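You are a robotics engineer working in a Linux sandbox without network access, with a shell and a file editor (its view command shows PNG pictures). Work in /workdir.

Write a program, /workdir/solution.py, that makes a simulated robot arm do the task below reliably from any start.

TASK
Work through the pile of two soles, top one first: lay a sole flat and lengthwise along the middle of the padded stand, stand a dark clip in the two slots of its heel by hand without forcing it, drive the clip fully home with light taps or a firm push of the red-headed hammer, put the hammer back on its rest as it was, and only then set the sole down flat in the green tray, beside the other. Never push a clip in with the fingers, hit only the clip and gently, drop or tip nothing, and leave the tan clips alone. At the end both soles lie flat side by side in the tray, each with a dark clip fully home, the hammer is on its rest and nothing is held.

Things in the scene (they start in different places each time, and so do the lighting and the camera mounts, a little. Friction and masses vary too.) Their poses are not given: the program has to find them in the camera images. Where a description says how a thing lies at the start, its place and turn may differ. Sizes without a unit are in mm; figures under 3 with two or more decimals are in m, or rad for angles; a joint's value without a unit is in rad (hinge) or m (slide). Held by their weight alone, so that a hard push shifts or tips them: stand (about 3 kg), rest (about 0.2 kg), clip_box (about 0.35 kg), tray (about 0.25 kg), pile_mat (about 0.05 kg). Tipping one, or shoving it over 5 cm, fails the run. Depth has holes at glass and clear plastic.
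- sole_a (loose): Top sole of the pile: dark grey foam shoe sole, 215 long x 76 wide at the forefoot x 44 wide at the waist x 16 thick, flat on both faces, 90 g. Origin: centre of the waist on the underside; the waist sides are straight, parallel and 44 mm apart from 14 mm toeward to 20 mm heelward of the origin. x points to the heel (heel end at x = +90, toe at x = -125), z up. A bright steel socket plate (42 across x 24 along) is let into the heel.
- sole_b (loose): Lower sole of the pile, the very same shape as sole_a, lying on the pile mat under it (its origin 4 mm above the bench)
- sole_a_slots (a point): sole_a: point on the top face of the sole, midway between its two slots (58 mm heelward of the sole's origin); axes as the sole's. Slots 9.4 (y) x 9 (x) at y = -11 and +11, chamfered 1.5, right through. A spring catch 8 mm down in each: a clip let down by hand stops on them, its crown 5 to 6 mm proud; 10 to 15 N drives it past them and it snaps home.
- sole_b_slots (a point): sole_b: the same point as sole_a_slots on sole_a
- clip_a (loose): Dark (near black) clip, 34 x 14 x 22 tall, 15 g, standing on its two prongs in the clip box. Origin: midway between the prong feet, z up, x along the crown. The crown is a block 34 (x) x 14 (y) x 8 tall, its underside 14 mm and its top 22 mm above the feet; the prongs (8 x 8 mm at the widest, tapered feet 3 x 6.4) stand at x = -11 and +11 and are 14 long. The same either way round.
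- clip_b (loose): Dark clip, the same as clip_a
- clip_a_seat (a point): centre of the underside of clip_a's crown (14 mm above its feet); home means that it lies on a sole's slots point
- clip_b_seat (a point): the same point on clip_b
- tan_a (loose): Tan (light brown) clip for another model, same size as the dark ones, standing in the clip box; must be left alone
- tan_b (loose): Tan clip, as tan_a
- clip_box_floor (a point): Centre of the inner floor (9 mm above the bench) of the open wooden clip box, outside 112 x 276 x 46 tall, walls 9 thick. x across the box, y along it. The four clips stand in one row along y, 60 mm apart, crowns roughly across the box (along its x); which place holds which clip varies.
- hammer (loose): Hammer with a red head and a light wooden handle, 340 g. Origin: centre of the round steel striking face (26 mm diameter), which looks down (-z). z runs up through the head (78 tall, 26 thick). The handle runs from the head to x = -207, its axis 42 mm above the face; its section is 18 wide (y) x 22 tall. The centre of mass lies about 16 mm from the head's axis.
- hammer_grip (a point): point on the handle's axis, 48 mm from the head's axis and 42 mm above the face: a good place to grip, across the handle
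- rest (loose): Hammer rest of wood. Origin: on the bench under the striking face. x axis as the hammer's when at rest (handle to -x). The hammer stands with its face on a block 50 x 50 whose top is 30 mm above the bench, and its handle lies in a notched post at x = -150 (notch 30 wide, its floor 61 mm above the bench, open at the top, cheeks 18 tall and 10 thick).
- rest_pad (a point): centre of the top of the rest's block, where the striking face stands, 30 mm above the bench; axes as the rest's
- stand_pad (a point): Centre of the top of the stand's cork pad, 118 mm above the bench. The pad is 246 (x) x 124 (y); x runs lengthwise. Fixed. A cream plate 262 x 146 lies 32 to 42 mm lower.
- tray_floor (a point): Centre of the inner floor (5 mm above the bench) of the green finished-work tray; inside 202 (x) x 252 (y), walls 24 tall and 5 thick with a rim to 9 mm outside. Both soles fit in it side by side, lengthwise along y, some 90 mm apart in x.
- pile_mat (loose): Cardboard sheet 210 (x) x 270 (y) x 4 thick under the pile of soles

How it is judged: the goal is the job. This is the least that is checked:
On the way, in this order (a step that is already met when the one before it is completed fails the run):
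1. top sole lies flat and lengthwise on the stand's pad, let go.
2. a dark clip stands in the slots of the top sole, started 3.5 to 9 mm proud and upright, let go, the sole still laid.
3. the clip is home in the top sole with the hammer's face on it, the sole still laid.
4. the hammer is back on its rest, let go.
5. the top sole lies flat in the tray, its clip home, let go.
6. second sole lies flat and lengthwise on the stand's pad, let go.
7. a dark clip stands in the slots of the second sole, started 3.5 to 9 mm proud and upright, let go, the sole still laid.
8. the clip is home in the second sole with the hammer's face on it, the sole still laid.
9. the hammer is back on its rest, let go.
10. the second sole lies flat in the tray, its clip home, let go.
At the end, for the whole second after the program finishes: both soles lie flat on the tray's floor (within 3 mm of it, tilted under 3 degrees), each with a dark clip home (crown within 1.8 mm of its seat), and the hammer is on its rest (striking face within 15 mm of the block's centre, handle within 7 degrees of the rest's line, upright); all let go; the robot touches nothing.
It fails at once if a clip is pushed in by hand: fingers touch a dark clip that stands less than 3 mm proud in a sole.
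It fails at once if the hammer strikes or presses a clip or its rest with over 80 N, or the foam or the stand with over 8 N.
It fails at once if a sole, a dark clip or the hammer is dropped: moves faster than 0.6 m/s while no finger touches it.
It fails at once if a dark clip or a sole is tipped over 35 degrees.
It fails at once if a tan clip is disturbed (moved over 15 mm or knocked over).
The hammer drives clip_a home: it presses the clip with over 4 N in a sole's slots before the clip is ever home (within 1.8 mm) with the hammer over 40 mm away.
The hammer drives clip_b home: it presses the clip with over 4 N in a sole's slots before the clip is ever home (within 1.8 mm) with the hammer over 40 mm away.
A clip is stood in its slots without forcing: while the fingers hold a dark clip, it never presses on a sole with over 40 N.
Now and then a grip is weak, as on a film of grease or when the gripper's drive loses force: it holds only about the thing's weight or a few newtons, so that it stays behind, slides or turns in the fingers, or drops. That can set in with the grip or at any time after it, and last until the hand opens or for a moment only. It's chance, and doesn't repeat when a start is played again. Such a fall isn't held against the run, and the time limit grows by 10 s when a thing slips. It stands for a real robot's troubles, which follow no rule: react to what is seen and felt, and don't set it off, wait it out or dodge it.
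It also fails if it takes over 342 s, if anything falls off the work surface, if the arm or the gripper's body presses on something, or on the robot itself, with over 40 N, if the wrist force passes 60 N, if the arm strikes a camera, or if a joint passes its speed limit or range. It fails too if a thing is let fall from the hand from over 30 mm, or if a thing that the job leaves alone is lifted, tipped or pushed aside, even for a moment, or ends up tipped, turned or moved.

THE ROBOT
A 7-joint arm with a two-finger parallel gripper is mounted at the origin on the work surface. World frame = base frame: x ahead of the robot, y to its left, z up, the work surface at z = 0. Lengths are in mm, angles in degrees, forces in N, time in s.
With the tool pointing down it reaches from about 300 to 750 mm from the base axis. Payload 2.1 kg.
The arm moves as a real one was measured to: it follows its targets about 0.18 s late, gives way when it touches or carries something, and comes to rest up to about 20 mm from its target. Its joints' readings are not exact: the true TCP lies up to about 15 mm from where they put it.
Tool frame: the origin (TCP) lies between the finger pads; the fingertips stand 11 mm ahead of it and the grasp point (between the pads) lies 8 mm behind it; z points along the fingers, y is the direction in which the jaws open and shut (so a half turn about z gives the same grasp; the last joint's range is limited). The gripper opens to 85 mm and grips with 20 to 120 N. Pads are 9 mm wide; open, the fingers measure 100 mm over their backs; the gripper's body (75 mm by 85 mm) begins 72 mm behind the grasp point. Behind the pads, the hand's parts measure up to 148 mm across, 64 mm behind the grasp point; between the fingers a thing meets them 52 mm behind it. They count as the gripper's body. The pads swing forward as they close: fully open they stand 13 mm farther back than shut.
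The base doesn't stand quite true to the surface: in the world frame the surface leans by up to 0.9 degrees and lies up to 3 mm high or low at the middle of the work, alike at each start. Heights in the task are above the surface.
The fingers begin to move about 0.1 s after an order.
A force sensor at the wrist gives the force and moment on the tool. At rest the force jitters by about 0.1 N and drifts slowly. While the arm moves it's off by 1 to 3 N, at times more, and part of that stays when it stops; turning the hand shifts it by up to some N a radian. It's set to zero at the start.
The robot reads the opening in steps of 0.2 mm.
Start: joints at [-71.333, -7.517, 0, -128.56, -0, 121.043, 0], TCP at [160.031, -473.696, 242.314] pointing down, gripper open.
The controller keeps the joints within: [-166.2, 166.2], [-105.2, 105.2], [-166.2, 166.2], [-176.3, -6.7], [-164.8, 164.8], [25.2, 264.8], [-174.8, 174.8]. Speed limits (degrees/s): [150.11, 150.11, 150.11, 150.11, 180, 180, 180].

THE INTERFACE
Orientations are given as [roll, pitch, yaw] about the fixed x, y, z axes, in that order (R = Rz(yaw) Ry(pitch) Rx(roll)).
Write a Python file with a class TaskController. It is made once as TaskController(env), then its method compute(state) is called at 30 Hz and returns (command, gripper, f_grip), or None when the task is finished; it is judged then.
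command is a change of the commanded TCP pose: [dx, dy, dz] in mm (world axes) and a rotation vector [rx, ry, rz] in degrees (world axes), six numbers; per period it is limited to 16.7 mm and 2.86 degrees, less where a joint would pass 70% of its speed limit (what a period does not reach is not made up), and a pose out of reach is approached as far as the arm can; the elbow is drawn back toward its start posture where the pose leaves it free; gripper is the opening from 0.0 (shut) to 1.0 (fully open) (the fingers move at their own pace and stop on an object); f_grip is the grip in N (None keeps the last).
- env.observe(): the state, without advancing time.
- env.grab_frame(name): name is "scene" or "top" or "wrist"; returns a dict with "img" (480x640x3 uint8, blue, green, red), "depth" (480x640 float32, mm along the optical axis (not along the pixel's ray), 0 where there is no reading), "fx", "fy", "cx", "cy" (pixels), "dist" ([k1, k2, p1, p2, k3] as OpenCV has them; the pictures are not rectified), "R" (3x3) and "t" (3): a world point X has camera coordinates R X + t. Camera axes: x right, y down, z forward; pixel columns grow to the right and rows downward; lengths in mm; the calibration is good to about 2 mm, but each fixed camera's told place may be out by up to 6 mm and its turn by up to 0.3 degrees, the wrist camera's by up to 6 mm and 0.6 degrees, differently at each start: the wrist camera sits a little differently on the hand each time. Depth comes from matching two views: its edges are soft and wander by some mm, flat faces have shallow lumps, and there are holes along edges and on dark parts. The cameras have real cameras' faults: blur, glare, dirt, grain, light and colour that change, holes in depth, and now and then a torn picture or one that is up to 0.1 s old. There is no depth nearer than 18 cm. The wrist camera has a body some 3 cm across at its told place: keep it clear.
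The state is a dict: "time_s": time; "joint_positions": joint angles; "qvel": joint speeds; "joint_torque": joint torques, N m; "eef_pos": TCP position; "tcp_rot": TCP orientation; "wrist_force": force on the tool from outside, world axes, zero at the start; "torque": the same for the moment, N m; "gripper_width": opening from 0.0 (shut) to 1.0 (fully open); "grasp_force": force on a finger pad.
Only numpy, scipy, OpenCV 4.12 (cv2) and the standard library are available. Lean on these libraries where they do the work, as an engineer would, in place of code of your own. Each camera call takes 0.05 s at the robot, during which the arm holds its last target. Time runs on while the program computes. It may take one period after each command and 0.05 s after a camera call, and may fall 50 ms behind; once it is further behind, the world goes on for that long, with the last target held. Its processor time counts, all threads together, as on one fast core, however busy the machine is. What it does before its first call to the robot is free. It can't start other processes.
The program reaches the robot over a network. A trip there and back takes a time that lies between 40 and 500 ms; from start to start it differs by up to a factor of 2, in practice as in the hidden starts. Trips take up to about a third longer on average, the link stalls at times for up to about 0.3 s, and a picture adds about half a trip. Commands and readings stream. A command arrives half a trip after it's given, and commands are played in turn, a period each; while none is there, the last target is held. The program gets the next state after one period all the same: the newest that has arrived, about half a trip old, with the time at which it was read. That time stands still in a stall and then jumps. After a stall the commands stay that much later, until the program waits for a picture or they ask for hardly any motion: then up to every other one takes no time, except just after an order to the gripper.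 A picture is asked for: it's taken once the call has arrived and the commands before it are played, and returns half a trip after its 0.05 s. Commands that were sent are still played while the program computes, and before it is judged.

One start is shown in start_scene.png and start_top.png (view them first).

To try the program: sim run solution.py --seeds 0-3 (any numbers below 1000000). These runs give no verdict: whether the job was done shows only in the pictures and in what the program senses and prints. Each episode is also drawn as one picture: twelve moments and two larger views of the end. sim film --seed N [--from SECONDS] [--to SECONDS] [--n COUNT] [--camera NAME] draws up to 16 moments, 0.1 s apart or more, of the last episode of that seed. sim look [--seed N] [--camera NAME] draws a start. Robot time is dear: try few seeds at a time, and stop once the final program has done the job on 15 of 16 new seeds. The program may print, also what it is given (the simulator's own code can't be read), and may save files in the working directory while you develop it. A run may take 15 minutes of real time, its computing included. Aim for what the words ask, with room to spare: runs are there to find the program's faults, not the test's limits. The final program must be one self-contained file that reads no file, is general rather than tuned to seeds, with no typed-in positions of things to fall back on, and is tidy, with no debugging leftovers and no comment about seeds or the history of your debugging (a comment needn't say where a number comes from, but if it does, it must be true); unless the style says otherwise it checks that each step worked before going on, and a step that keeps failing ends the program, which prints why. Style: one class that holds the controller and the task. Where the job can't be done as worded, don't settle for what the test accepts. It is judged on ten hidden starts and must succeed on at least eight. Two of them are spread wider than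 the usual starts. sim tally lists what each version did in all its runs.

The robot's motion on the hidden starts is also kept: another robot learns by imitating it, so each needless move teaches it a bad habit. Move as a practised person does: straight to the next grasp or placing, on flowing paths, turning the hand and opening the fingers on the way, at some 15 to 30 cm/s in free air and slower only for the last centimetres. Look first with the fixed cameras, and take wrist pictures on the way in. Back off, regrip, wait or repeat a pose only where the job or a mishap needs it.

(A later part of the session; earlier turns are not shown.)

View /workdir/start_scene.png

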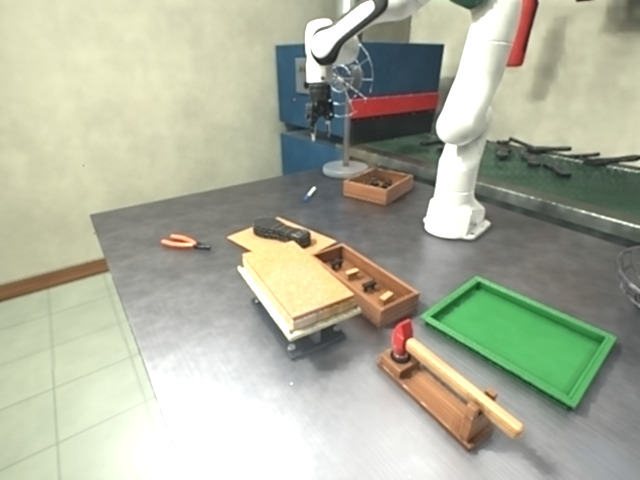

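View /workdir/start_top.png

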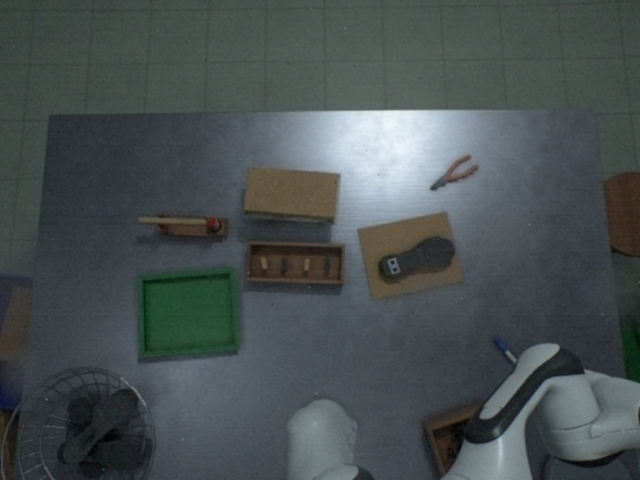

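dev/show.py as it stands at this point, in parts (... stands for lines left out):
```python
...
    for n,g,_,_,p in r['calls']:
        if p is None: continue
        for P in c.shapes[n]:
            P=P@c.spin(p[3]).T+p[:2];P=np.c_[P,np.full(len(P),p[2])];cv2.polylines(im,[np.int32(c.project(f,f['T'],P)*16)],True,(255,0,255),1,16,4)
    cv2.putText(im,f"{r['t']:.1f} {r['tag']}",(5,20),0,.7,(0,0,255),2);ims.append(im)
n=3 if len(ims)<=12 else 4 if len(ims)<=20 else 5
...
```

```bash
cd /workdir; cp solution.py dev/v1_solution.py; cat > solution.py <<'E'
"""Fit a dark clip into each of two soles and lay the soles in the tray.

The top camera gives the layout.  Each thing is measured again with the wrist
camera on the way in, so that the arm's own position error drops out.  The arm
is soft and its joints stick, so a servo adds the offsets that friction, loads
and wanted contact forces need.

Units are mm, degrees, N and s.  A pose is an array [x, y, z, yaw]; a thing's z
is the height of the face by which it is found, and the hand points down.
"""
from collections import deque

import cv2
import numpy as np
from scipy.ndimage import gaussian_filter1d, map_coordinates
from scipy.optimize import least_squares
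from scipy.spatial import ConvexHull
from scipy.spatial.transform import Rotation

RATE = 30
TRIES = 4
UP = np.array([0.0, 0.0, 1.0, 0.0])

# The arm, in SI units: modified DH rows (a, d, alpha), springs, dampers and friction.
DH = [(0, .333, 0), (0, 0, -90), (0, .316, 90), (.0825, 0, 90),
      (-.0825, .384, -90), (0, 0, 90), (.088, 0, 90)]
FLANGE_LENGTH, TCP_LENGTH = 0.107, 0.2874
JOINT_SPRING = np.diag([38.0, 28.0, 47.0, 23.5, 33.0, 23.5, 9.4])
FLANGE_SPRING = np.diag([490.0] * 3 + [16.0] * 3)
JOINT_DAMPER = np.diag([4.0, 6.0, 5.0, 5.0, 3.0, 2.0, 1.0])
FLANGE_DAMPER = np.diag([37.0] * 3 + [2.0] * 3)
JOINT_FRICTION = np.array([0.58, 0.82, 0.54, 0.75, 0.54, 0.37, 0.37])
HAND_SAG_FORCE, HAND_MASS = 2.7, 4.0
LAG_TICKS = (6, 14)  # least and most periods from a target to the reading that shows it

# Motion
SPEED, ACCELERATION, TURN_SPEED = 270.0, 600.0, 75.0
CLEARANCE = 28.0
FREE_REACH = 460.0  # nearer to the base the arm folds up and its elbow swings
WRIST_TURN_LIMIT = 160.0

# Gripper
FULL_OPENING, LOOSE_GRIP = 85.0, 20.0
# Edges of the open fingers in the tool frame, as the wrist camera's depth shows them.
FINGER_EDGES = [((-3.3, 41.7, -5.0), (4.7, 41.7, -5.0)),
                ((5.5, 41.9, -6.0), (5.5, 41.9, -31.0)),
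                ((-4.0, 44.0, -5.0), (-4.0, 60.0, -5.0)),
                ((-4.0, -25.0, -5.0), (-4.0, -43.0, -5.0)),
                ((-3.8, -49.8, -8.0), (-3.8, -49.8, -13.0)),
                ((-3.8, -51.6, -17.0), (-3.8, -51.6, -22.0)),
                ((-3.8, -57.4, -30.0), (-3.8, -57.4, -45.0))]

# How each thing is held: its width between the pads, the opening round it, the
# grip, its weight, and how far it reaches round and below the TCP.
HOLDS = {"sole": dict(width=44, opening=64, force=45, weight=0.9, radius=125, hang=15),
         "clip": dict(width=14, opening=28, force=40, weight=0.0, radius=60, hang=22),
         "hammer": dict(width=18, opening=42, force=120, weight=3.3, radius=175, hang=45)}
EMPTY_HAND = dict(radius=60, hang=12)

# Sizes and heights of the things; the profile is the sole's half width along its x.
SOLE_PROFILE = [(-125, 5), (-121, 16), (-110, 28), (-100, 34), (-90, 36.8), (-76, 38),
                (-60, 36.6), (-50, 34.2), (-38, 30), (-14, 22), (20, 22), (46, 27.3),
                (58, 28.2), (70, 27), (78, 23.3), (84, 18), (88, 11), (90, 3)]
SOLE_THICKNESS, SOLE_MIDDLE, SOLE_GRIP, SOLE_SLOTS = 16.0, -17.5, -8.0, 58.0
CLIP_HEIGHT, CROWN_HEIGHT, CROWN_END, CLIP_PROUD = 22.0, 8.0, 17.0, 5.5
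HANDLE_TOP, HAMMER_GRIP = 53.0, -38.0
MAT_TOP, BOX_FLOOR, BOX_RIM, REST_TOP, PAD_TOP = 4.0, 9.0, 46.0, 30.0, 118.0
TRAY_FLOOR, TRAY_RIM, TRAY_LANE = 5.0, 24.0, 45.0


class TaskController:
    """Runs the job as a generator that yields once per control period.

    A step that fails raises InterruptedError and is tried again; RuntimeError
    ends the program.
    """

    def __init__(self, env):
        self.env = env
        self.job = self.run()
        self.state, self.stale_ticks = None, 0
        self.forces, self.unloaded_force = deque(maxlen=4), 0.0

        # Servo
        self.target = self.sent = self.history = None
        self.trimming, self.down_low = True, False
        self.friction_state, self.offset, self.trim = np.zeros(7), np.zeros(6), np.zeros(6)
        self.weight, self.push, self.push_point = 0.0, 0.0, np.zeros(3)

        # Gripper: what it holds, and the hand pose that puts it back
        self.opening, self.grip_force = FULL_OPENING, LOOSE_GRIP
        self.held = self.held_width = self.source = None
        self.weak_ticks, self.grip_faltered = 0, False

        # Cameras
        self.shapes, self.rays = self.make_shapes(), {}
        self.first_frame = self.mount = self.mount_fix = None

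        # What is known of the scene
        self.stand = self.tray = self.hammer = self.hammer_home = self.obstacles = None
        self.sole = self.other_sole = self.grip_on_sole = self.clip = None
        self.dark_clips, self.measured = [], set()
        self.soles_done, self.sole_astray, self.clip_driven = 0, False, False

    def compute(self, state):
        self.take_reading(state)
        try:
            if self.held and self.width() < self.held_width - 4:
                self.job.throw(self.lose_grip())
            else:
                next(self.job)
        except StopIteration:
            return None
        except RuntimeError as reason:
            print(f"Stopped at {state['time_s']:.1f} s: {reason}")
            return None
        return self.servo(), self.opening / FULL_OPENING, self.grip_force

    def take_reading(self, state):
        stale = self.state is not None and state["time_s"] <= self.state["time_s"]
        self.state, self.stale_ticks = state, self.stale_ticks + 1 if stale else 0
        self.forces.append(state["wrist_force"][2])
        if self.held and state["grasp_force"] < 0.5 * self.grip_force:
            self.weak_ticks += not stale
            self.grip_faltered = True
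        else:
            self.weak_ticks = 0

    # ---------------------------------------------------------------- the job

    def run(self):
        self.sent = (np.array(self.state["eef_pos"], float), self.hand_rotation())
        self.hold(self.hand_pose())
        self.survey()
        self.first_frame = self.picture("wrist")
        self.mount = self.first_frame["T"] @ self.transform(self.sent[1].as_matrix(), self.sent[0])
        for self.clip in self.dark_clips:
            self.clip_driven = False
            yield from self.work_through([self.lay_sole, self.start_clip, self.drive_clip, self.store_sole])
            self.sole, self.other_sole = self.other_sole, self.sole
            self.soles_done += 1
        print("Both soles are in the tray with their clips home.")

    def work_through(self, steps):
        """Do steps in turn.  A mishap may name an earlier step to go back to."""
        index, failures = 0, [0] * len(steps)
        while index < len(steps):
            try:
                yield from self.brake()
                if self.held:
                    yield from self.put_back()
                yield from steps[index]()
                index += 1
            except InterruptedError as mishap:
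                reason, *earlier = mishap.args
                print(f"{self.state['time_s']:.1f} s, {steps[index].__name__}: {reason}")
                failures[index] += 1
                if failures[index] > TRIES:
                    raise RuntimeError(f"{steps[index].__name__} keeps failing: {reason}") from None
                index = steps.index(*earlier) if earlier else index

    def lay_sole(self):
        """Take the sole from the pile and lay it along the middle of the stand."""
        yield from self.view_sole(SOLE_GRIP)
        yield from self.grasp_sole()
        if "pad" not in self.measured:
            rough = self.stand
            self.stand = yield from self.measure_holder("pad", rough, 65)
            # The arm's error is much the same at the things nearby.
            for pose in (self.tray, self.hammer, *self.dark_clips):
                pose[:3] += (self.stand - rough)[:3]
        laid, smooth = yield from self.place_sole(self.stand, rise=35)
        if not smooth:
            yield from self.check_sole(laid)

    def start_clip(self):
        """Take a dark clip and stand it in the sole's slots."""
        def hand(slots):
            return self.shift(self.reachable(slots + [0, 0, CLIP_PROUD + CROWN_HEIGHT, 90]), *-grip)

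        hover = self.reachable(self.clip + 60 * UP, then=self.sole[3] + 90)
        yield from self.travel(hover, opening=HOLDS["clip"]["opening"])
        clip, frame = yield from self.see("crown", self.clip, reach=16, turn=40, depth=10)
        if self.tan_level(frame, clip, (12, 4)) > 0.85 * self.tan_level(frame, clip, 30) and self.in_box(clip):
            raise InterruptedError("the clip in view is not a dark one")
        self.clip = clip
        grip = yield from self.grasp("clip", self.reachable(clip), clip, tolerance=1.5)

        for _ in range(2):
            yield from self.travel(hand(self.shift(self.sole, SOLE_SLOTS)) + 32 * UP)
            self.sole, frame = yield from self.see("sole", self.sole, reach=20, turn=10)
            if abs(self.clip_creep(frame, grip)) > 1.8:
                raise InterruptedError("the clip has moved in the fingers")
            goal = hand(self.locate_slots(frame))
            yield from self.lower(goal, rise=24, creep=12, force=2.5, gate=(11, 0.8))
            if self.hand_pose()[2] - goal[2] < 3.0:
                self.clip = self.shift(self.hand_pose(), *grip)
                yield from self.release()
                return
            self.stop_leaning()
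        raise InterruptedError("the clip does not enter the slots")

    def drive_clip(self):
        """Press the clip home with the hammer and put the hammer back."""
        def hand(point):
            return self.shift(np.r_[point[:3], self.hammer_home[3] + 180], *-face)

        yield from self.view_hammer()
        grasp = self.shift(self.hammer, HAMMER_GRIP, 0, -19, 180)
        face = yield from self.grasp("hammer", grasp, self.hammer - HANDLE_TOP * UP, tolerance=2.0)
        self.source = hand(self.hammer_home - HANDLE_TOP * UP)
        if self.clip_driven:
            yield from self.move([self.target + 25 * UP])
        else:
            yield from self.travel(self.shift(hand(self.clip), 24, 0, 30))
            self.clip, _ = yield from self.see("crown", self.clip, reach=10, turn=8, depth=7)
            yield from self.press_home(hand(self.clip), face)
        self.hammer = self.hammer_home
        if not (yield from self.put_back()):
            yield from self.view_hammer()
            if (np.abs(self.relative(self.hammer_home, self.hammer)) > [8, 8, 4, 3]).any():
                raise InterruptedError("the hammer does not lie on its rest as it did")

    def store_sole(self):
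        """See that the clip is home, and lay the sole in its half of the tray."""
        frame = yield from self.view_sole(25)
        proud = self.clip_proud(frame) if frame else None
        if proud is not None and proud < -4:
            raise RuntimeError("the clip has left the sole")
        if proud is not None and proud > 1.5:
            self.clip_driven = False
            raise InterruptedError(f"the clip is still {proud:.1f} mm proud", self.drive_clip)
        yield from self.grasp_sole()
        if "tray" not in self.measured:
            self.tray = yield from self.measure_holder("tray", self.tray, 80)
        side = np.sign(self.relative(self.tray, self.stand)[1]) * (1 if self.soles_done else -1)
        lane = self.shift(self.tray, 0, side * TRAY_LANE, TRAY_FLOOR - TRAY_RIM)
        laid, _ = yield from self.place_sole(lane, rise=55)
        yield from self.check_sole(laid)

    # ---------------------------------------------------------------- soles

    def view_sole(self, along):
        """Come over a point of the sole and find it.  Returns the picture, unless it had to be searched for."""
        opening = FULL_OPENING if self.mount_fix is None else HOLDS["sole"]["opening"]
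        if not self.sole_astray:
            yield from self.travel(self.reachable(self.shift(self.sole, along, 0, 70)), opening=opening)
            self.sole_astray = True
            self.sole, frame = yield from self.see("sole", self.sole, reach=35, turn=30)
            self.sole_astray = False
            return frame
        lookout = np.r_[self.sole[:2], max(self.sole[2], PAD_TOP) + 150, self.target[3]]
        yield from self.travel(self.reachable(self.shift(lookout, -20)), opening=opening)
        sole = self.search_stray_sole((yield from self.wrist_picture()))
        if sole is None or self.mount_fix is None:
            raise InterruptedError("cannot find the sole lying flat enough to grasp")
        self.sole, self.sole_astray = sole, False
        return None

    def grasp_sole(self):
        grasp = self.reachable(self.shift(self.sole, SOLE_GRIP, 0, -2.5))
        sole_in_hand = yield from self.grasp("sole", grasp, self.sole, tolerance=2.0)
        turn = self.nearest_turn(grasp[3] - self.sole[3], 0, 360)
        self.grip_on_sole = self.shift(np.array([0, 0, 0, turn]), *-sole_in_hand)

    def sole_on(self, place):
        """Pose for the held sole, lengthwise with its middle on a place, whichever way round is nearer."""
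        hand = self.reachable(place)
        return self.shift(hand - [0, 0, 0, self.grip_on_sole[3]], -SOLE_MIDDLE, 0, SOLE_THICKNESS)

    def measure_holder(self, name, guess, height):
        """Carry the sole toward the stand or the tray, and find that from where its nearer end shows."""
        goal = self.shift(self.sole_on(guess), *self.grip_on_sole)
        camera_leads = self.relative(goal, self.target)[0] > 0
        yield from self.travel(self.shift(goal, 125 if camera_leads else -75, -20, height))
        pose, _ = yield from self.see(name, guess, reach=30, turn=4)
        self.measured.add(name)
        return pose

    def place_sole(self, place, rise):
        """Set the sole down; returns the pose meant for it and whether all went smoothly."""
        laid = self.sole_on(place)
        smooth = yield from self.set_down(self.shift(laid, *self.grip_on_sole), rise)
        self.sole = laid
        return laid, smooth

    def check_sole(self, laid):
        """Look, on the way up, whether the sole lies as it was meant to."""
        yield from self.move([self.target + 65 * UP])
        self.sole_astray = True
        self.sole, _ = yield from self.see("sole", laid, reach=25, turn=10)
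        self.sole_astray = False
        if (np.abs(self.relative(laid, self.sole)) > [13, 8, 4.5, 5]).any():
            raise InterruptedError("the sole does not lie in its place")

    # ---------------------------------------------------------------- hammer

    def view_hammer(self):
        hover = self.shift(self.hammer, HAMMER_GRIP, 0, 70, 180)
        yield from self.travel(hover, opening=HOLDS["hammer"]["opening"])
        self.hammer, _ = yield from self.see("hammer", self.hammer, reach=30, turn=10)
        if self.hammer_home is None:
            self.hammer_home = self.hammer

    def press_home(self, goal, face):
        """Bring the hammer's face onto the crown and lean on it until the clip snaps."""
        if self.weak_ticks > 4:
            raise InterruptedError("the grip is too weak to press with")
        if (yield from self.approach(goal, 15, creep=22, guard=4.0)) and self.target[2] > goal[2] + 10:
            raise InterruptedError("the hammer has turned in the fingers")
        self.trimming, self.push_point = False, face[:3]
        touch, snapped = None, False
        while not snapped and self.felt_force() < 19 and self.push < 36:
            height = self.hand_pose()[2]
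            if touch is None and self.felt_force() > 4:
                touch = height
            if touch is None and height < goal[2] - CLIP_PROUD - 4:
                raise InterruptedError("the hammer does not meet the clip")
            snapped = touch is not None and height < touch - CLIP_PROUD + 0.5
            if self.stale_ticks < 2:
                self.push += (20 if self.push < 12 else 10) / RATE
            yield
        yield from self.lean(0.0, rate=70)
        self.stop_leaning()
        self.clip_driven = True

    # ---------------------------------------------------------------- handling

    def grasp(self, name, goal, point, tolerance):
        """Come down on a thing and grip it; returns where a point of it then lies in the hand."""
        hold = HOLDS[name]
        self.opening = hold["opening"]
        if (yield from self.approach(goal, 45, creep=18, guard=6.0, gate=(1, tolerance))):
            raise InterruptedError(f"the fingers do not get down beside the {name}")
        self.opening, self.grip_force, self.trimming = 0.0, hold["force"], False
        meeting = self.hand_pose()
        for _ in range(2 * RATE):
            yield
            if self.state["grasp_force"] < 2:
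                meeting = self.hand_pose()
            elif self.state["grasp_force"] > 0.8 * hold["force"]:
                break
        self.held, self.held_width, self.source = name, self.width(), self.hand_pose()
        if self.state["grasp_force"] < 0.5 * hold["force"] or not -9 < self.width() - hold["width"] < 3:
            yield from self.release()
            raise InterruptedError(f"the grip on the {name} is not firm")
        self.weight, self.trimming, self.grip_faltered = hold["weight"], True, False
        # The jaws centre the thing; along them it stays where the pads first met it.
        return np.array([self.relative(meeting, point)[0], 0, point[2] - self.source[2], 0])

    def release(self):
        width, self.opening, self.held = self.width(), HOLDS[self.held]["opening"], None
        self.weight = self.push = 0.0
        for _ in range(2 * RATE):
            yield
            if self.width() > width + 3:
                break
        self.stop_leaning()

    def lose_grip(self):
        """Note where a thing that has left the fingers is to be looked for; returns the mishap."""
        name, self.held, self.weight = self.held, None, 0.0
        self.stop_leaning()
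        hand = self.hand_pose()
        if np.linalg.norm((hand - self.source)[:2]) > 30:
            if name == "sole":
                self.sole, self.sole_astray = np.r_[hand[:2], 0, hand[3]], True
            elif name == "clip" and hand[2] < self.sole[2] + 35:
                self.clip = np.r_[hand[:2], self.sole[2] + CLIP_HEIGHT - 4, hand[3]]
        return InterruptedError(f"the {name} slipped out of the fingers")

    def felt_force(self):
        """Upward force on the hand and its load from what they touch."""
        return np.mean(self.forces) + self.weight - self.unloaded_force

    def lean(self, force, rate=15.0):
        """Change the force with which the hand leans on what is under it."""
        self.trimming = False
        for push in np.linspace(self.push, force, int(abs(force - self.push) / rate * RATE) + 2)[1:]:
            self.push = push
            yield

    def stop_leaning(self):
        self.push, self.push_point, self.trimming = 0.0, np.zeros(3), True

    def lower(self, goal, rise, creep=18, force=1.5, guard=3.0, gate=None):
        """Bring the held thing down on a goal and lean on it lightly, until the readings show that."""
        near = np.linalg.norm((goal - self.target)[:2]) < 30
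        yield from (self.approach if near else self.travel)(goal, rise, creep=creep, guard=guard, gate=gate)
        yield from self.lean(self.weight + force)
        yield from self.wait(0.35)

    def set_down(self, goal, rise):
        """Stand the held thing on a goal and let go; returns whether all went smoothly."""
        self.stop_leaning()
        yield from self.lower(goal, rise)
        level = self.hand_pose()[2] - goal[2] < 4
        if not level:
            # It has turned in the fingers and touches with one end: let it turn back.
            self.grip_force, self.push = LOOSE_GRIP, 0.0
            self.hold(np.r_[goal[:2], self.hand_pose()[2], self.target[3]])
            yield from self.wait(0.3)
            yield from self.lower(goal, 0, creep=14, guard=self.weight + 6)
        yield from self.release()
        return level and not self.grip_faltered

    def put_back(self):
        self.weak_ticks = 0
        source, self.source = self.source, self.source + 1000 * UP
        try:
            return (yield from self.set_down(source, 45))
        finally:
            self.source = source

    # ---------------------------------------------------------------- motion

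    def travel(self, goal, rise=0, **manner):
        """Go by a short path that keeps the hand and its load over everything.

        The path ends by coming straight down from at least `rise` above the goal.
        """
        start, load = self.target, HOLDS.get(self.held, EMPTY_HAND)
        goal = np.r_[goal[:3], self.nearest_turn(goal[3], self.heading(goal), 360)]
        share = np.linspace(0, 1, 25)
        track = start + share[:, None] * (goal - start)
        reach = np.linalg.norm(track[:, :2], axis=1)
        bow = min(reach[0], reach[-1], FREE_REACH) - reach.min()
        track[:, :2] += np.outer(4 * share * (1 - share) * bow, track[12, :2] / reach[12])

        near = np.linalg.norm(track[:, None, :2] - self.obstacles[:, :2], axis=2) < load["radius"]
        floor = np.where(near, self.obstacles[:, 2], 0).max(axis=1) + load["hang"] + CLEARANCE
        floor[0] = max(floor[0], start[2] + 42 * self.down_low)
        floor[-1] = max(floor[-1], goal[2] + rise) if rise else goal[2]
        if not rise:
            last = np.linalg.norm(track[:, :2] - goal[:2], axis=1) < 30
            floor[last] = np.minimum(floor[last], max(goal[2], floor[0]))

        # Seen from the side, the path is a string drawn taut over the floor.
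        side = np.c_[share * (np.linalg.norm((goal - start)[:2]) + 1), floor]
        hull = ConvexHull(np.vstack([side, side[[0, -1]] * [1, 0] - [0, 1]])).vertices
        taut = cv2.approxPolyDP(side[np.sort(hull[hull < len(side)])].astype(np.float32), 6, False)[:, 0]
        corners = np.abs(side[:, :1] - taut[:, 0]).argmin(axis=0)
        track[:, 2] = np.interp(share, share[corners], floor[corners])
        if bow > 10:
            corners = np.union1d(corners, [6, 12, 18])
        return (yield from self.move([*track[corners], goal], **manner))

    def approach(self, goal, rise, **manner):
        """From near by, come in over a goal and straight down on it."""
        goal = np.r_[goal[:3], self.nearest_turn(goal[3], self.heading(goal), 360)]
        return (yield from self.move([goal + min(rise, self.target[2] - goal[2]) * UP, goal], **manner))

    def rounded_path(self, waypoints):
        """Distances along and poses of a path whose corners are rounded, but whose upright ends stay straight."""
        def lengths(poses):
            steps = np.diff(poses, axis=0)
            turns = np.abs(steps[:, 3]) * SPEED / TURN_SPEED
            return np.maximum(np.linalg.norm(steps[:, :3], axis=1), turns) + 1e-6

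        points = np.array([self.target, *waypoints])
        points = points[np.r_[True, lengths(points)[1:] > 0.5, True]]
        legs, spans = np.diff(points, axis=0), lengths(points)
        cuts = np.minimum(0.5, 130 / spans)
        if not legs[0, :2].any() and self.down_low:
            cuts[0] = np.clip(1 - 22 / spans[0], 0.3, 0.6)
        if not legs[-1, :2].any():
            cuts[-1] = np.clip(1 - 28 / spans[-1], 0.25, 0.5)
        u = np.linspace(0, 1, 16)[:, None]
        bends = [points[i] - (1 - u) ** 2 * cuts[i - 1] * legs[i - 1] + u ** 2 * cuts[i] * legs[i]
                 for i in range(1, len(legs))]
        path = np.vstack([points[0], *bends, points[-1]])
        marks = np.r_[0, np.cumsum(lengths(path))]
        along = np.linspace(0, marks[-1], int(marks[-1]) + 3)
        return along, np.column_stack([np.interp(along, marks, column) for column in path.T])

    @staticmethod
    def schedule(along, path, creep, creep_length):
        """Distance reached in each period, slowing for bends and for the end."""
        smooth = gaussian_filter1d(path[:, :3], 3, axis=0, mode="nearest")
        bend = np.linalg.norm(np.gradient(np.gradient(smooth, along, axis=0), along, axis=0), axis=1)
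        speed = np.clip(np.sqrt(2 * ACCELERATION / (bend + 1e-6)), 90, SPEED)
        speed[[0, -1]] = 15
        if creep:
            speed = np.minimum(speed, creep + 3.0 * np.maximum(along[-1] - along - creep_length, 0))
        speed = np.sqrt((speed ** 2 + 2 * ACCELERATION * np.abs(along[:, None] - along)).min(axis=1))
        times = np.r_[0, np.cumsum(np.diff(along) * 2 / (speed[1:] + speed[:-1]))]
        progress = np.interp(np.arange(-3, times[-1] * RATE + 5) / RATE, times, along)
        return np.convolve(progress, np.ones(5) / 5, "valid")

    def move(self, waypoints, opening=None, creep=None, guard=None, gate=None):
        """Follow waypoints; returns True if the guard or the gate ended the move.

        opening: of the fingers, set on the way.
        creep: the speed for the last millimetres.
        guard: the force from below that ends the move on its last stretch.
        gate: (height, tolerance); the hand passes that height only when in line with the goal.
        """
        along, path = self.rounded_path(waypoints)
        for distance in self.schedule(along, path, creep, 4 + (gate[0] if gate else 0)):
            left = along[-1] - distance
            if self.weak_ticks > 4 and np.linalg.norm((self.hand_pose() - self.source)[:3] * [1, 1, 0.15]) < 30:
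                raise InterruptedError(f"the grip on the {self.held} is weak")
            if guard and left < 30:
                while self.stale_ticks > 2 and left < 15:
                    yield
                if self.felt_force() > guard + max(left - 12, 0) / 6:
                    self.hold(np.r_[self.target[:2], self.hand_pose()[2], self.target[3]])
                    return True
            if gate and left <= gate[0]:
                if not (yield from self.line_up(path[-1], gate[1])):
                    return True
                gate = None
            self.target = np.array([np.interp(distance, along, column) for column in path.T])
            self.down_low = creep is not None and left < 30
            if opening is not None and distance > left:
                self.opening = opening
            yield
        self.history.append(self.target)
        return False

    def line_up(self, goal, tolerance):
        """Wait until the hand is over a goal: within the tolerance across the jaws, twice that along them."""
        for _ in range(2 * RATE):
            along, across = self.relative(goal, self.hand_pose())[:2]
            off = max(abs(along) / 2, abs(across)) / tolerance
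            if off < 1 or self.felt_force() > 5:
                break
            yield
        return off < 2

    def brake(self):
        """Come smoothly to rest if a move was broken off."""
        step = self.history[-1] - self.history[-2]
        while np.linalg.norm(step) > 1:
            step = 0.7 * step
            self.target = self.target + step
            yield

    def hold(self, pose):
        """Stand still at a pose from now on."""
        self.target = pose
        self.history = deque([pose] * (LAG_TICKS[1] + 1), LAG_TICKS[1] + 1)

    @staticmethod
    def wait(seconds):
        for _ in range(round(seconds * RATE)):
            yield

    # ---------------------------------------------------------------- servo

    def servo(self):
        """Command that brings the soft, sticking arm onto the target."""
        to_si = np.array([1e-3, 1e-3, 1e-3, np.pi / 180]) * RATE
        velocity = (self.target - self.history[-1]) * to_si
        acceleration = (velocity - (self.history[-1] - self.history[-2]) * to_si)[:3] * RATE
        velocity = np.r_[velocity[:3], 0, 0, velocity[3]]
        self.history.append(self.target)
        error = self.tracking_error()

        # Each joint's friction is cancelled in the direction in which it should move.
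        joints = np.radians(self.state["joint_positions"])
        jacobian, flange = self.jacobians(joints)
        inverse = np.linalg.pinv(jacobian)
        elbow_return = -0.6 * joints[2] * np.eye(7)[2]
        speeds = inverse @ (velocity - jacobian @ elbow_return) + elbow_return
        lacking = inverse @ (error * [1, 1, 1, 0.5, 0.5, 0.5])
        self.friction_state += np.degrees(speeds / 0.23 + 11 * lacking) / RATE
        self.friction_state = np.clip(self.friction_state, -1, 1)

        # The springs are stretched by just what friction, damping, loads and leaning take.
        push = np.array([0, 0, -self.push])
        lever = (self.shift(self.target, *self.push_point) - self.target)[:3] / 1000
        force = push + [0, 0, HAND_SAG_FORCE + self.weight] + HAND_MASS * acceleration
        torque = (jacobian.T @ np.r_[force, np.cross(lever, push)] + JOINT_FRICTION * self.friction_state
                  + (JOINT_DAMPER + flange.T @ FLANGE_DAMPER @ flange) @ speeds)
        stretch = jacobian @ np.linalg.solve(JOINT_SPRING + flange.T @ FLANGE_SPRING @ flange, torque)
        self.offset += 0.5 * (stretch - 0.05 * velocity + np.r_[0.3 * error[:3], 0, 0, 0] - self.offset)

        offset = self.offset + self.trim
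        shift = self.target[:3] + 1000 * offset[:3] - self.sent[0]
        turn = Rotation.from_rotvec(offset[3:]) * self.down(self.target[3]) * self.sent[1].inv()
        turn = turn.as_rotvec(degrees=True)
        shift *= min(1, 16.0 / (np.linalg.norm(shift) + 1e-9))
        turn *= min(1, 2.8 / (np.linalg.norm(turn) + 1e-9))
        self.sent = (self.sent[0] + shift, Rotation.from_rotvec(turn, degrees=True) * self.sent[1])
        return np.r_[shift, turn]

    def tracking_error(self):
        """Error (SI) against the targets of a moment ago, faded out at speed; it also feeds the trim."""
        past = np.array(self.history)[:-LAG_TICKS[0]]
        position = np.asarray(self.state["eef_pos"])
        due = past[np.linalg.norm(past[:, :3] - position, axis=1).argmin()]
        twist = (self.down(due[3]) * self.hand_rotation().inv()).as_rotvec()
        error = np.r_[np.clip(due[:3] - position, -5, 5) / 1000, np.clip(twist, -0.02, 0.02)]
        pace = np.linalg.norm((past[-1] - past[0]) * [1, 1, 1, 8]) * RATE / (len(past) - 1)
        calm = 1 / (1 + (pace / 35) ** 2)
        error *= calm * (self.trimming and self.stale_ticks < 2)
        self.trim += (error * [1.1, 1.1, 1.1, 0.7, 0.7, 0.7] - 0.3 * (1 - calm) * self.trim) / RATE
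        self.trim = np.clip(self.trim, -0.02, 0.02)
        return error

    @staticmethod
    def jacobians(joints):
        """Jacobians of the TCP and of the flange."""
        frame, axes, origins = np.eye(4), [], []
        for (a, d, alpha), angle in zip(DH, joints):
            ca, sa = np.cos(np.radians(alpha)), np.sin(np.radians(alpha))
            c, s = np.cos(angle), np.sin(angle)
            frame = frame @ [[c, -s, 0, a], [s * ca, c * ca, -sa, -sa * d],
                             [s * sa, c * sa, ca, ca * d], [0, 0, 0, 1]]
            axes.append(frame[:3, 2])
            origins.append(frame[:3, 3])
        axes, origins = np.array(axes), np.array(origins)
        return [np.vstack([np.cross(axes, origins[-1] + length * axes[-1] - origins).T, axes.T])
                for length in (TCP_LENGTH, FLANGE_LENGTH)]

    # ---------------------------------------------------------------- poses

    def width(self):
        return self.state["gripper_width"] * FULL_OPENING

    def hand_rotation(self):
        return Rotation.from_euler("xyz", self.state["tcp_rot"], degrees=True)

    def hand_pose(self):
        position = self.state["eef_pos"]
        return np.r_[position, self.nearest_turn(self.state["tcp_rot"][2], self.heading(position), 360)]

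    def reachable(self, pose, then=None):
        """The pose or its half turn, whichever takes less turning of the wrist (to it and on to `then`)."""
        heading = self.heading(pose)
        yaws = self.nearest_turn(pose[3], heading) + np.array([-180, 0, 180])
        yaws = yaws[np.abs(yaws - heading) < WRIST_TURN_LIMIT]
        cost = np.abs(yaws - self.target[3])
        if then is not None:
            cost += np.abs(yaws - self.nearest_turn(then, heading))
        return np.r_[pose[:3], yaws[cost.argmin()]]

    def shift(self, pose, x, y=0.0, z=0.0, yaw=0.0):
        """A pose moved along its own axes (z up)."""
        return pose + np.r_[self.spin(pose[3]) @ [x, y], z, yaw]

    def relative(self, pose, other):
        """The shift that takes one pose to another."""
        x, y, z, yaw = other - pose
        return np.r_[self.spin(-pose[3]) @ [x, y], z, self.nearest_turn(yaw, 0, 360)]

    @staticmethod
    def down(yaw):
        return Rotation.from_euler("xyz", [180, 0, yaw], degrees=True)

    @staticmethod
    def heading(vector):
        return np.degrees(np.arctan2(vector[1], vector[0]))

    @staticmethod
    def nearest_turn(yaw, near, period=180):
        return yaw + period * np.round((near - yaw) / period)

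    @staticmethod
    def spin(yaw):
        c, s = np.cos(np.radians(yaw)), np.sin(np.radians(yaw))
        return np.array([[c, -s], [s, c]])

    @staticmethod
    def transform(rotation, translation):
        return np.vstack([np.c_[rotation, translation], [0, 0, 0, 1]])

    # ---------------------------------------------------------------- cameras

    def picture(self, name):
        """A frame with its camera matrix K, world-to-camera transform T and a world point per pixel."""
        frame = dict(self.env.grab_frame(name))
        frame["K"] = np.array([[frame["fx"], 0, frame["cx"]], [0, frame["fy"], frame["cy"]], [0, 0, 1]])
        frame["T"] = self.transform(frame["R"], frame["t"])
        if name == "wrist" and self.first_frame:
            if self.mount_fix is None:
                self.calibrate_wrist_camera((frame["depth"] == 0) & (self.first_frame["depth"] == 0))
            if self.mount_fix is not None:
                frame["T"] = self.mount_fix @ frame["T"]
        if name not in self.rays:
            rays = cv2.initInverseRectificationMap(frame["K"], frame["dist"], None, np.eye(3),
                                                   frame["depth"].shape[::-1], cv2.CV_32FC1)
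            self.rays[name] = np.dstack([*rays, np.ones_like(rays[0])])
        depth = np.where(frame["depth"] > 0, frame["depth"], np.float32("nan"))
        frame["points"] = cv2.transform(self.rays[name] * depth[..., None], np.linalg.inv(frame["T"])[:3])
        return frame

    def wrist_picture(self):
        """A wrist picture, asked for so that the hand has just come to rest when it is taken."""
        yield from self.wait(0.15)
        for _ in range(RATE // 2):
            if np.linalg.norm((self.target - self.hand_pose())[:3]) < 12:
                break
            yield
        frame = self.picture("wrist")
        self.state = self.env.observe()
        self.unloaded_force = self.state["wrist_force"][2] + self.weight
        self.hold(self.target)
        miss = self.hand_pose() - self.target
        if np.linalg.norm(miss * [1, 1, 1, 3]) > 14 and np.abs(self.state["qvel"]).max() < 15:
            # The arm has not taken all that was sent; count on from where it is.
            turn = self.hand_rotation() * self.down(self.target[3]).inv()
            self.sent = (self.sent[0] + miss[:3], turn * self.sent[1])
            self.hold(self.hand_pose())
        return frame

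    def see(self, name, guess, **search):
        """Pose of a thing under the wrist camera, and the picture; takes a second one if need be."""
        for _ in range(2):
            frame = yield from self.wrist_picture()
            pose = self.locate(frame, name, guess, **search)
            if pose is not None and self.mount_fix is not None:
                return pose, frame
        raise InterruptedError(f"cannot see the {name}")

    def calibrate_wrist_camera(self, hole):
        """Find how the camera really sits from the hole that the open fingers make in its depth."""
        def fix(x):
            return self.transform(Rotation.from_euler("z", x[3], degrees=True).as_matrix(), x[:3])

        def pixels(x):
            seen = cv2.transform(edges[None], (fix(x) @ self.mount)[:3])
            return cv2.projectPoints(seen, np.zeros(3), np.zeros(3), camera["K"], camera["dist"])[0][:, 0].T[::-1]

        def misfit(where):
            return map_coordinates(distance, where, order=1, mode="nearest")

        camera = self.first_frame
        edges = np.vstack([np.linspace(a, b, 14) for a, b in FINGER_EDGES])
        hole = cv2.medianBlur(hole.astype(np.uint8), 5)
        distance = cv2.GaussianBlur(cv2.distanceTransform(1 - hole, cv2.DIST_L2, 5)
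                                    - cv2.distanceTransform(hole, cv2.DIST_L2, 5), (0, 0), 1.0)
        shifts = np.mgrid[-32:33:2, -32:33:2].reshape(2, -1)
        pixel_size = (edges @ self.mount[2, :3] + self.mount[2, 3]).mean() / camera["fx"]
        fits = []
        for depth in (-4.5, 0.0, 4.5):
            shifted = pixels([0, 0, depth, 0])[..., None] + shifts[:, None]
            down, right = shifts[:, np.minimum(np.abs(misfit(shifted)), 8).sum(axis=0).argmin()] * pixel_size
            fits.append(least_squares(lambda x: np.r_[misfit(pixels(x)), x * [0.1, 0.1, 0.1, 1]],
                                      [right, down, depth, 0], loss="cauchy", ftol=1e-3, max_nfev=15))
        fit = min(fits, key=lambda f: f.cost)
        if np.mean(np.abs(fit.fun) < 1.5) > 0.75:
            self.mount_fix = fix(fit.x)

    @staticmethod
    def fit_plane(points, bands):
        """(a, b, c) of z = ax + by + c, fitted to ever closer points."""
        rows, keep = np.c_[points[:, :2], np.ones(len(points))], slice(None)
        for band in bands:
            plane = np.linalg.lstsq(rows[keep], points[keep, 2], rcond=None)[0]
            keep = np.abs(points[:, 2] - rows @ plane) < band
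        return plane

    @staticmethod
    def levelled(frame, plane):
        """A copy of a frame whose heights are counted from a plane."""
        points = frame["points"].copy()
        points[..., 2] -= points[..., :2] @ plane[:2] + plane[2]
        return dict(frame, points=points, ground=plane)

    def flatten(self, frame, image, centre, half, cell):
        """An image as it falls on the level plane through a pose, laid out on that pose's axes."""
        half = np.round(np.broadcast_to(half, 2) / cell).astype(int)
        axes = self.spin(centre[3]) * cell
        grid = np.vstack([np.c_[axes, centre[:2] - axes @ half], [0, 0, centre[2]], [0, 0, 1]])
        if "ground" in frame:
            grid[2] += frame["ground"] @ grid[[0, 1, 3]]
        maps = cv2.initUndistortRectifyMap(frame["K"], frame["dist"], np.linalg.inv((frame["T"] @ grid)[:3]),
                                           np.eye(3), tuple(2 * half + 1), cv2.CV_32FC1)
        return cv2.remap(image, *maps, cv2.INTER_LINEAR)

    def within(self, frame, pose, half):
        """Which pixels show a point over a rectangle about a pose."""
        local = (frame["points"][..., :2] - np.float32(pose[:2])) @ np.float32(self.spin(pose[3]))
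        return (np.abs(local[..., 0]) < half[0]) & (np.abs(local[..., 1]) < half[1])

    def tan_level(self, frame, pose, half):
        """How bright and how brown a patch is; low for a dark clip."""
        return np.median(self.flatten(frame, frame["img"], pose, half, 2) @ np.array([-1, 0, 2]))

    # ---------------------------------------------------------------- matching shapes

    @staticmethod
    def make_shapes():
        """Per thing, the outline of its top face and the holes in it."""
        def box(x, y, at=(0, 0)):
            return np.array([(-x, -y), (x, -y), (x, y), (-x, y)]) / 2 + at

        def mirrored(half):
            return np.vstack([half, np.array(half)[::-1] * [1, -1]]).astype(float)

        return {"sole": [mirrored(SOLE_PROFILE)],
                "hammer": [mirrored([(13, 13), (-13, 13), (-13, 9), (-207, 9)])],
                "pad": [box(246, 124)],
                "box": [box(276, 112), box(258, 94)],
                "tray": [box(280, 230), box(252, 202)],
                "crown": [box(34, 14)],
                "plate": [box(24, 42), box(11, 11.4, (0, 11)), box(11, 11.4, (0, -11))]}

    def extent(self, name, turn):
        """Half sizes of the area that a shape covers when turned by up to some angle."""
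        return np.max([np.abs(self.shapes[name][0] @ self.spin(yaw).T).max(axis=0)
                       for yaw in np.linspace(-turn, turn, 13)], axis=0)

    def template(self, name, cell, band, yaw=0.0):
        """+1 in a band inside a shape's edges and -1 in one outside, centred on its origin."""
        polygons = [polygon @ self.spin(yaw).T / cell for polygon in self.shapes[name]]
        half = np.ceil(np.abs(polygons[0]).max(axis=0) + band / cell + 1).astype(int)
        mask = np.zeros((2 * half[::-1] + 1) * 3, np.uint8)
        cv2.fillPoly(mask, [np.int32(np.round(((p + half) * 3 + 1) * 16)) for p in polygons], 255, shift=4)
        inside = cv2.resize(mask, tuple(2 * half + 1), interpolation=cv2.INTER_AREA) / np.float32(255)
        disc = cv2.getStructuringElement(cv2.MORPH_ELLIPSE, (2 * round(band / cell) + 1,) * 2)
        return 2 * inside - cv2.dilate(inside, disc) - 0.8 * cv2.erode(inside, disc)

    def match(self, evidence, name, centre, cell, band, yaws, pull=0.0):
        """Pose at which a shape best fits flattened evidence, and how well (up to 1)."""
        scores, places = [], []
        for yaw in yaws:
            template = self.template(name, cell, band, yaw)
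            fit = cv2.matchTemplate(evidence, template, cv2.TM_CCORR) / np.abs(template).sum()
            x, y = [(np.arange(n) - (n - 1) / 2) * cell for n in fit.shape[::-1]]
            fit -= pull * (x ** 2 + y[:, None] ** 2)
            _, score, _, (i, j) = cv2.minMaxLoc(fit)
            scores.append(score)
            places.append((x[i] + cell * self.peak(fit[j], i), y[j] + cell * self.peak(fit[:, i], j)))
        best = int(np.argmax(scores))
        index = best + self.peak(scores, best)
        x, y, yaw = [np.interp(index, range(len(yaws)), column) for column in np.c_[places, yaws].T]
        return self.shift(centre, x, y, 0, yaw), scores[best]

    @staticmethod
    def peak(values, i):
        """Fraction of a step by which the true peak lies beside sample i."""
        if i in (0, len(values) - 1):
            return 0.0
        a, b, c = values[i - 1:i + 2]
        return 0.5 * (c - a) / max(2 * b - a - c, 1e-9)

    @staticmethod
    def level_evidence(heights, low, high):
        """+1 where a pixel's height is in a band, -1 where it is lower, 0 where it is hidden or unknown."""
        return (heights < high).astype(np.float32) - 2 * (heights < low).astype(np.float32)

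    # ---------------------------------------------------------------- the top camera's survey

    def survey(self):
        """Find everything roughly, and what the hand has to clear."""
        for _ in range(TRIES):
            frame = self.picture("top")
            points = frame["points"][::5, ::5].reshape(-1, 3)
            bench = (np.abs(points[:, 2]) < 25) & (points[:, 0] > 150) & (np.hypot(*points.T[:2]) < 800)
            frame = self.levelled(frame, self.fit_plane(points[bench], (10, 6, 5)))
            stand = self.search(frame, "pad", PAD_TOP, 15, 180)
            found = [stand, None if stand is None else self.search_hammer(frame, stand),
                     self.search(frame, "box", BOX_RIM, 22, 180),
                     self.search(frame, "tray", TRAY_RIM, 12, 180),
                     self.search(frame, "sole", MAT_TOP + 2 * SOLE_THICKNESS, 10, 360)]
            if all(pose is not None for pose in found):
                break
        else:
            raise RuntimeError("cannot find all the things in the top camera")
        self.stand, self.hammer, box, self.tray, self.sole = found
        self.other_sole = self.sole - SOLE_THICKNESS * UP
        self.dark_clips = self.search_dark_clips(frame, box)
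        heights = cv2.medianBlur(np.nan_to_num(frame["points"][..., 2]), 3)[::3, ::3]
        solid = (heights > 12) & (heights < PAD_TOP + 15)
        self.obstacles = np.c_[frame["points"][::3, ::3][solid][:, :2], heights[solid]]
        self.obstacles[self.obstacles[:, 2] > PAD_TOP - 8, 2] += SOLE_THICKNESS

    def search(self, frame, name, level, tolerance, period):
        """Look for a shape anywhere within the arm's reach; None if it is not there."""
        heights = frame["points"][..., 2]
        evidence = self.level_evidence(heights, level - tolerance, level + tolerance)
        evidence[heights > level + tolerance] = -1
        centre, size = np.array([490.0, 0, level, 0]), self.extent(name, 90).max()
        flat = self.flatten(frame, cv2.blur(evidence, (3, 3)), centre, (290 + size, 620 + size), 8)
        pose, _ = self.match(flat, name, centre, 8, 16, np.arange(0, period, 6))
        flat = self.flatten(frame, evidence, pose, self.extent(name, 6) + 30, 3)
        pose, score = self.match(flat, name, pose, 3, 12, np.arange(-6, 7, 1.5))
        return pose if score > 0.45 else None

    def search_hammer(self, frame, stand):
        """The hammer is the long high thing off the stand; its head is the red end."""
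        points = frame["points"]
        high = (points[..., 2] > 60) & (points[..., 2] < PAD_TOP) & (points[..., 0] > 200)
        high &= ~self.within(frame, stand, (143, 85))
        _, labels, stats, _ = cv2.connectedComponentsWithStats(cv2.dilate(high.astype(np.uint8), None))
        for label in 1 + np.argsort(-stats[1:, cv2.CC_STAT_AREA])[:4]:
            blob = high & (labels == label)
            if blob.sum() < 100:
                break
            line = cv2.fitLine(points[blob][:, :2], cv2.DIST_HUBER, 0, 0.01, 0.01).ravel()
            along = (points[blob][:, :2] - line[2:]) @ line[:2]
            _, green, red = frame["img"][blob].T + 1.0
            head = np.median(along[red / green >= np.percentile(red / green, 93)])
            if 160 < np.ptp(along) < 270 and abs(head) > 55:
                return np.r_[line[2:] + head * line[:2], REST_TOP + HANDLE_TOP, self.heading(head * line[:2])]
        return None

    def search_dark_clips(self, frame, box):
        """The two darker of the four crowns in the box."""
        level = BOX_FLOOR + CLIP_HEIGHT
        evidence = self.level_evidence(frame["points"][..., 2], level - 13, level + 13)
        evidence *= self.within(frame, box, (120, 39))
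        clips = []
        for along in (-90, -30, 30, 90):
            place = self.shift(box, along, 0, level - BOX_RIM)
            flat = self.flatten(frame, evidence, place, 43, 1.5)
            clips.append(self.match(flat, "crown", place, 1.5, 6, np.arange(0, 180, 12), pull=3e-4)[0])
        return sorted(clips, key=lambda clip: self.tan_level(frame, clip, (11, 3)))[:2]

    @staticmethod
    def in_box(clip):
        return clip[2] < BOX_RIM

    # ---------------------------------------------------------------- the wrist camera's measurements

    def face_level(self, frame, name, guess, reach, depth):
        """The commonest height near a guessed top face; None if too little of it shows."""
        local = frame["points"][::3, ::3].reshape(-1, 3) - guess[:3]
        local = local[np.abs(local[:, 2]) < depth]
        local[:, :2] = local[:, :2] @ self.spin(guess[3])
        low, high = self.shapes[name][0].min(axis=0), self.shapes[name][0].max(axis=0)
        keep = ((local[:, :2] > low - reach / 2) & (local[:, :2] < high + reach / 2)).all(axis=1)
        if name == "tray":
            keep &= (np.abs(local[:, :2]) > high - reach).any(axis=1) & (local[:, 2] > -9)
        if keep.sum() < 30:
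            return None
        counts, bins = np.histogram(local[keep, 2], 4 * depth, (-depth, depth))
        return guess[2] + bins[gaussian_filter1d(counts.astype(float), 2).argmax()] + 0.25

    def locate(self, frame, name, guess, reach, turn, depth=14):
        """Pose of a shape within some reach, turn and depth of a guess; None if it is not there."""
        level = self.face_level(frame, name, guess, reach, depth)
        if level is None:
            return None
        pose = np.r_[guess[:2], level, guess[3]]
        fine = 0.5 if name == "crown" else 1.0
        above = 40 if name == "hammer" else 5
        inside = self.template(name, 2, 4) > 0.1
        for cell, span, yaws in ((2 * fine, reach, np.linspace(-turn, turn, 2 * int(turn / 3 * fine + 1) + 1)),
                                 (fine, 5, np.linspace(-2, 2, 5) / fine ** 2)):
            evidence = self.level_evidence(frame["points"][..., 2], pose[2] - 5, pose[2] + above)
            flat = self.flatten(frame, evidence, pose, self.extent(name, yaws[-1]) + span + 12, cell)
            pose, score = self.match(flat, name, pose, cell, 6, yaws, pull=1e-5)
            face = self.flatten(frame, frame["points"], pose, np.array(inside.shape[::-1]) - 1, 2)[inside] - pose[:3]
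            face = face[np.abs(face[:, 2]) < 5]
            if len(face) < 20:
                return None
            if name == "tray":
                face[:, 2] -= face[:, :2] @ self.fit_plane(face, (3, 2, 1.5))[:2]
            pose[2] += np.median(face[:, 2])
        template = self.template(name, fine, 6)
        seen = template * self.flatten(frame, evidence, pose, (np.array(template.shape[::-1]) - 1) * fine / 2, fine)
        agreement = seen.sum() / (np.abs(seen).sum() + 1e-9)
        return pose if score > 0.05 and agreement > (0.8 if name == "sole" else 0.65) else None

    def search_stray_sole(self, frame):
        """A sole anywhere in view that leans little, other than the one whose place is known."""
        heights = frame["points"][..., 2]
        smooth = cv2.medianBlur(np.nan_to_num(heights, nan=-100), 5)
        even = (cv2.morphologyEx(smooth, cv2.MORPH_GRADIENT, np.ones((5, 5))) < 3) & (smooth > 6)
        count, labels, stats, _ = cv2.connectedComponentsWithStats(even.astype(np.uint8), connectivity=4)
        best, best_score = None, 0.3
        for label in range(1, count):
            if stats[label, cv2.CC_STAT_AREA] < 5000:
                continue
            face = (labels == label) & np.isfinite(heights)
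            points = frame["points"][face][::7]
            plane = self.fit_plane(points, (4, 2, 2))
            if np.hypot(*plane[:2]) > 0.45:
                continue
            view, centre = self.levelled(frame, plane), np.r_[np.median(points[:, :2], axis=0), 0, 0]
            evidence = self.level_evidence(view["points"][..., 2], -5, 5)
            flat = self.flatten(view, evidence, centre, 210, 3)
            pose, _ = self.match(flat, "sole", centre, 3, 6, np.arange(0, 360, 4))
            flat = self.flatten(view, evidence, pose, self.extent("sole", 3) + 17, 1)
            pose, score = self.match(flat, "sole", pose, 1, 6, np.arange(-3, 4))
            pose[2] = plane @ np.r_[self.shift(pose, SOLE_GRIP)[:2], 1]
            if score > best_score and (np.abs(self.relative(self.other_sole, pose))[:3] > [30, 25, 9]).any():
                best, best_score = pose, score
        return best

    def locate_slots(self, frame):
        """The slots, from the half of the bright plate that the held clip leaves in view."""
        slots, cell = self.shift(self.sole, SOLE_SLOTS), 0.25
        grey = cv2.medianBlur(frame["img"], 3).mean(axis=2, dtype=np.float32)
        flat = self.flatten(frame, grey, slots, (20, 29), cell)
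        camera = np.r_[np.linalg.inv(frame["T"])[:3, 3], 0]
        y = np.sign(self.relative(slots, camera)[1]) * (np.arange(len(flat)) - len(flat) // 2) * cell
        dark, bright = np.percentile(flat[(y > 3) & (y < 25)], (25, 85))
        evidence = np.clip(1.5 * (2 * flat - dark - bright) / (bright - dark + 1e-6), -1, 1) * (y > 3)[:, None]
        found, score = self.match(np.float32(evidence), "plate", slots, cell, 3, [0.0])
        return found if score > 0.2 and np.linalg.norm(found - slots) < 3 else slots

    def clip_creep(self, frame, grip):
        """How far the held crown's far end, seen against the cork, is from where it was gripped; 0 if unseen."""
        hand = np.linalg.inv(frame["T"]) @ self.mount_fix @ self.mount
        end = np.r_[(hand @ [grip[0] + CROWN_END, -1.5, -grip[2], 1])[:3], self.heading(hand[:, 0])]
        cell = 0.25
        blue, green, red = self.flatten(frame, frame["img"], end, (10, 2.5), cell).mean(axis=0).T
        rise = gaussian_filter1d((red - blue) / (blue + green + red + 30), 3, order=1)
        return (rise.argmax() - len(rise) // 2) * cell if rise.max() > 0.006 else 0.0

    def clip_proud(self, frame):
        """How proud the clip stands in the sole; None if the depth does not show it."""
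        slots, heights = self.shift(self.sole, SOLE_SLOTS), frame["points"][..., 2]
        crown = heights[self.within(frame, slots, (4.5, 14)) & (heights > slots[2] - 20)]
        foam = heights[self.within(frame, slots, (26, 24)) & (np.abs(heights - slots[2]) < 4)]
        if min(len(crown), len(foam)) < 60:
            return None
        return np.median(crown) - np.median(foam) - CROWN_HEIGHT
E
python3 - <<'E'
s=open('/workdir/solution.py').read()
# weak-grip reaction only while the thing is being taken away from its source
s=s.replace('''    def put_back(self):
        self.weak_ticks = 0
        source, self.source = self.source, self.source + 1000 * UP
        try:
            return (yield from self.set_down(source, 45))
        finally:
            self.source = source
''','''    def put_back(self):
        return (yield from self.set_down(self.source, 45))

    def near_source(self, pose):
        return np.linalg.norm((pose - self.source)[:2]) < 30
''')
s=s.replace("if self.weak_ticks > 4 and np.linalg.norm((self.hand_pose() - self.source)[:3] * [1, 1, 0.15]) < 30:","if self.weak_ticks > WEAK_TICKS and self.near_source(self.hand_pose()) and not self.near_source(path[-1]):")
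s=s.replace("if self.weak_ticks > 4:","if self.weak_ticks > WEAK_TICKS:").replace("if np.linalg.norm((hand - self.source)[:2]) > 30:","if not self.near_source(hand):")
s=s.replace("FULL_OPENING, LOOSE_GRIP = 85.0, 20.0","FULL_OPENING, LOOSE_GRIP = 85.0, 20.0\nWEAK_TICKS = 4  # a low grip force that lasts longer than this is not a passing one")
s=s.replace("        self.history.append(self.target)\n        return False","        return False")
s=s.replace("""        for self.clip in self.dark_clips:
            self.clip_driven = False""","""        for clip in self.dark_clips:
            self.clip, self.clip_driven = clip, False""")
open('/workdir/solution.py','w').write(s)
h=open('/workdir/dev/harness.py').read()
h=h.replace("s.last=(None,);t=_tm.process_time();r=super().locate(frame,name,guess,*a,**k)","r=super().locate(frame,name,guess,*a,**k)").replace("*s.last[2:]);return r","s._sc);return r")
h=h.replace("s._say(*s.last);return r","s._say('plate',s.relative(s.shift(s.sole,58),r),s._sc);return r")
h=h.replace("    def clip_standing(s,*a):\n        r=super().clip_standing(*a);s._say('proud',r,*s.last[1:]);return r","""    def clip_proud(s,*a):
        r=super().clip_proud(*a);s._say('proud',r);return r
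    def clip_creep(s,*a):
        r=super().clip_creep(*a);s._say('creep',r);return r
    def search_stray_sole(s,f):
        r=super().search_stray_sole(f);s._fr[-1]['calls'].append(('sole',None,(),{},r));s._say('stray',r);return r
    def match(s,*a,**k):
        r=super().match(*a,**k);s._sc=r[1];return r
    _sc=0""")
h=h.replace("def set_down(s,*a,**k):\n        r=yield from super().set_down","def lower(s,*a,**k):\n        r=yield from super().lower")
h=h.replace("        if EXTRA and a[1]<20: s.picture('wrist')\n","").replace("s.held_width is not None and","s.held and").replace("if hasattr(s,'calibration'): s._say('calib',*s.calibration[:2])","if s.mount_fix is not None: s._say('calib',s.mount_fix[:3,3])")
open('/workdir/dev/harness.py','w').write(h)
x=open('/workdir/dev/show.py').read()
x=x.replace("np.int32(c.project(f,f['T'],P)*16)","np.int32(cv2.projectPoints(P@f['T'][:3,:3].T+f['T'][:3,3],np.zeros(3),np.zeros(3),f['K'],f['dist'])[0]*16)")
open('/workdir/dev/show.py','w').write(x)
E
cd dev; cat > a3.py <<'E'
from rep import *
import time
for s in (1,2,3,4,5,6,7,8,9,10,11,12,13,14,15,16):
    d=load(s);o=[];mv=[]
    for r in d['fr']:
        for n,g,a,k,p in r['calls']:
            if n=='plate' or p is None: continue
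            f=frame(r);q=c.locate(f,n,g,*a,**k);mv.append(np.linalg.norm(hand(r)[0]-r['st']['eef_pos']))
            if q is None or np.abs(q-p).max()>.7: print(s,r['t'],n,p,q)
            if n=='crown' and p[2]<50:
                o.append(c.tan_level(f,p,(12,4))/c.tan_level(f,p,30))
    print(s,np.array(o),np.round([np.median(mv),max(mv)],1))
E
python3 a3.py
```

```text
1 [0.37 0.36] [0.9 2.3]
2 [0.56 0.37] [1.2 2.4]
3 43.5917 tray [ 464.62 -334.9    23.46   89.92] [ 466.95 -339.41   25.82   89.62]
3 [0.68 0.42] [0.7 4.6]
4 [0.4  0.38] [1.2 2.4]
5 [0.38 0.38] [0.6 2.1]
6 [0.54 0.39] [1.1 2.3]
7 [0.48 0.59] [0.8 2.2]
8 [0.4  0.55] [0.9 2.5]
9 [0.39 0.4 ] [0.9 2.4]
10 [0.32 0.3 ] [1.2 2.6]
11 [0.32 0.42] [0.7 2. ]
12 [0.6 0.3] [1.2 2.4]
13 [0.31 0.31] [0.5 1.9]
14 [0.54 0.46 0.68] [0.7 2.3]
15 [0.38 0.42] [1.  2.2]
16 [0.55 0.36] [0.9 1.9]
```

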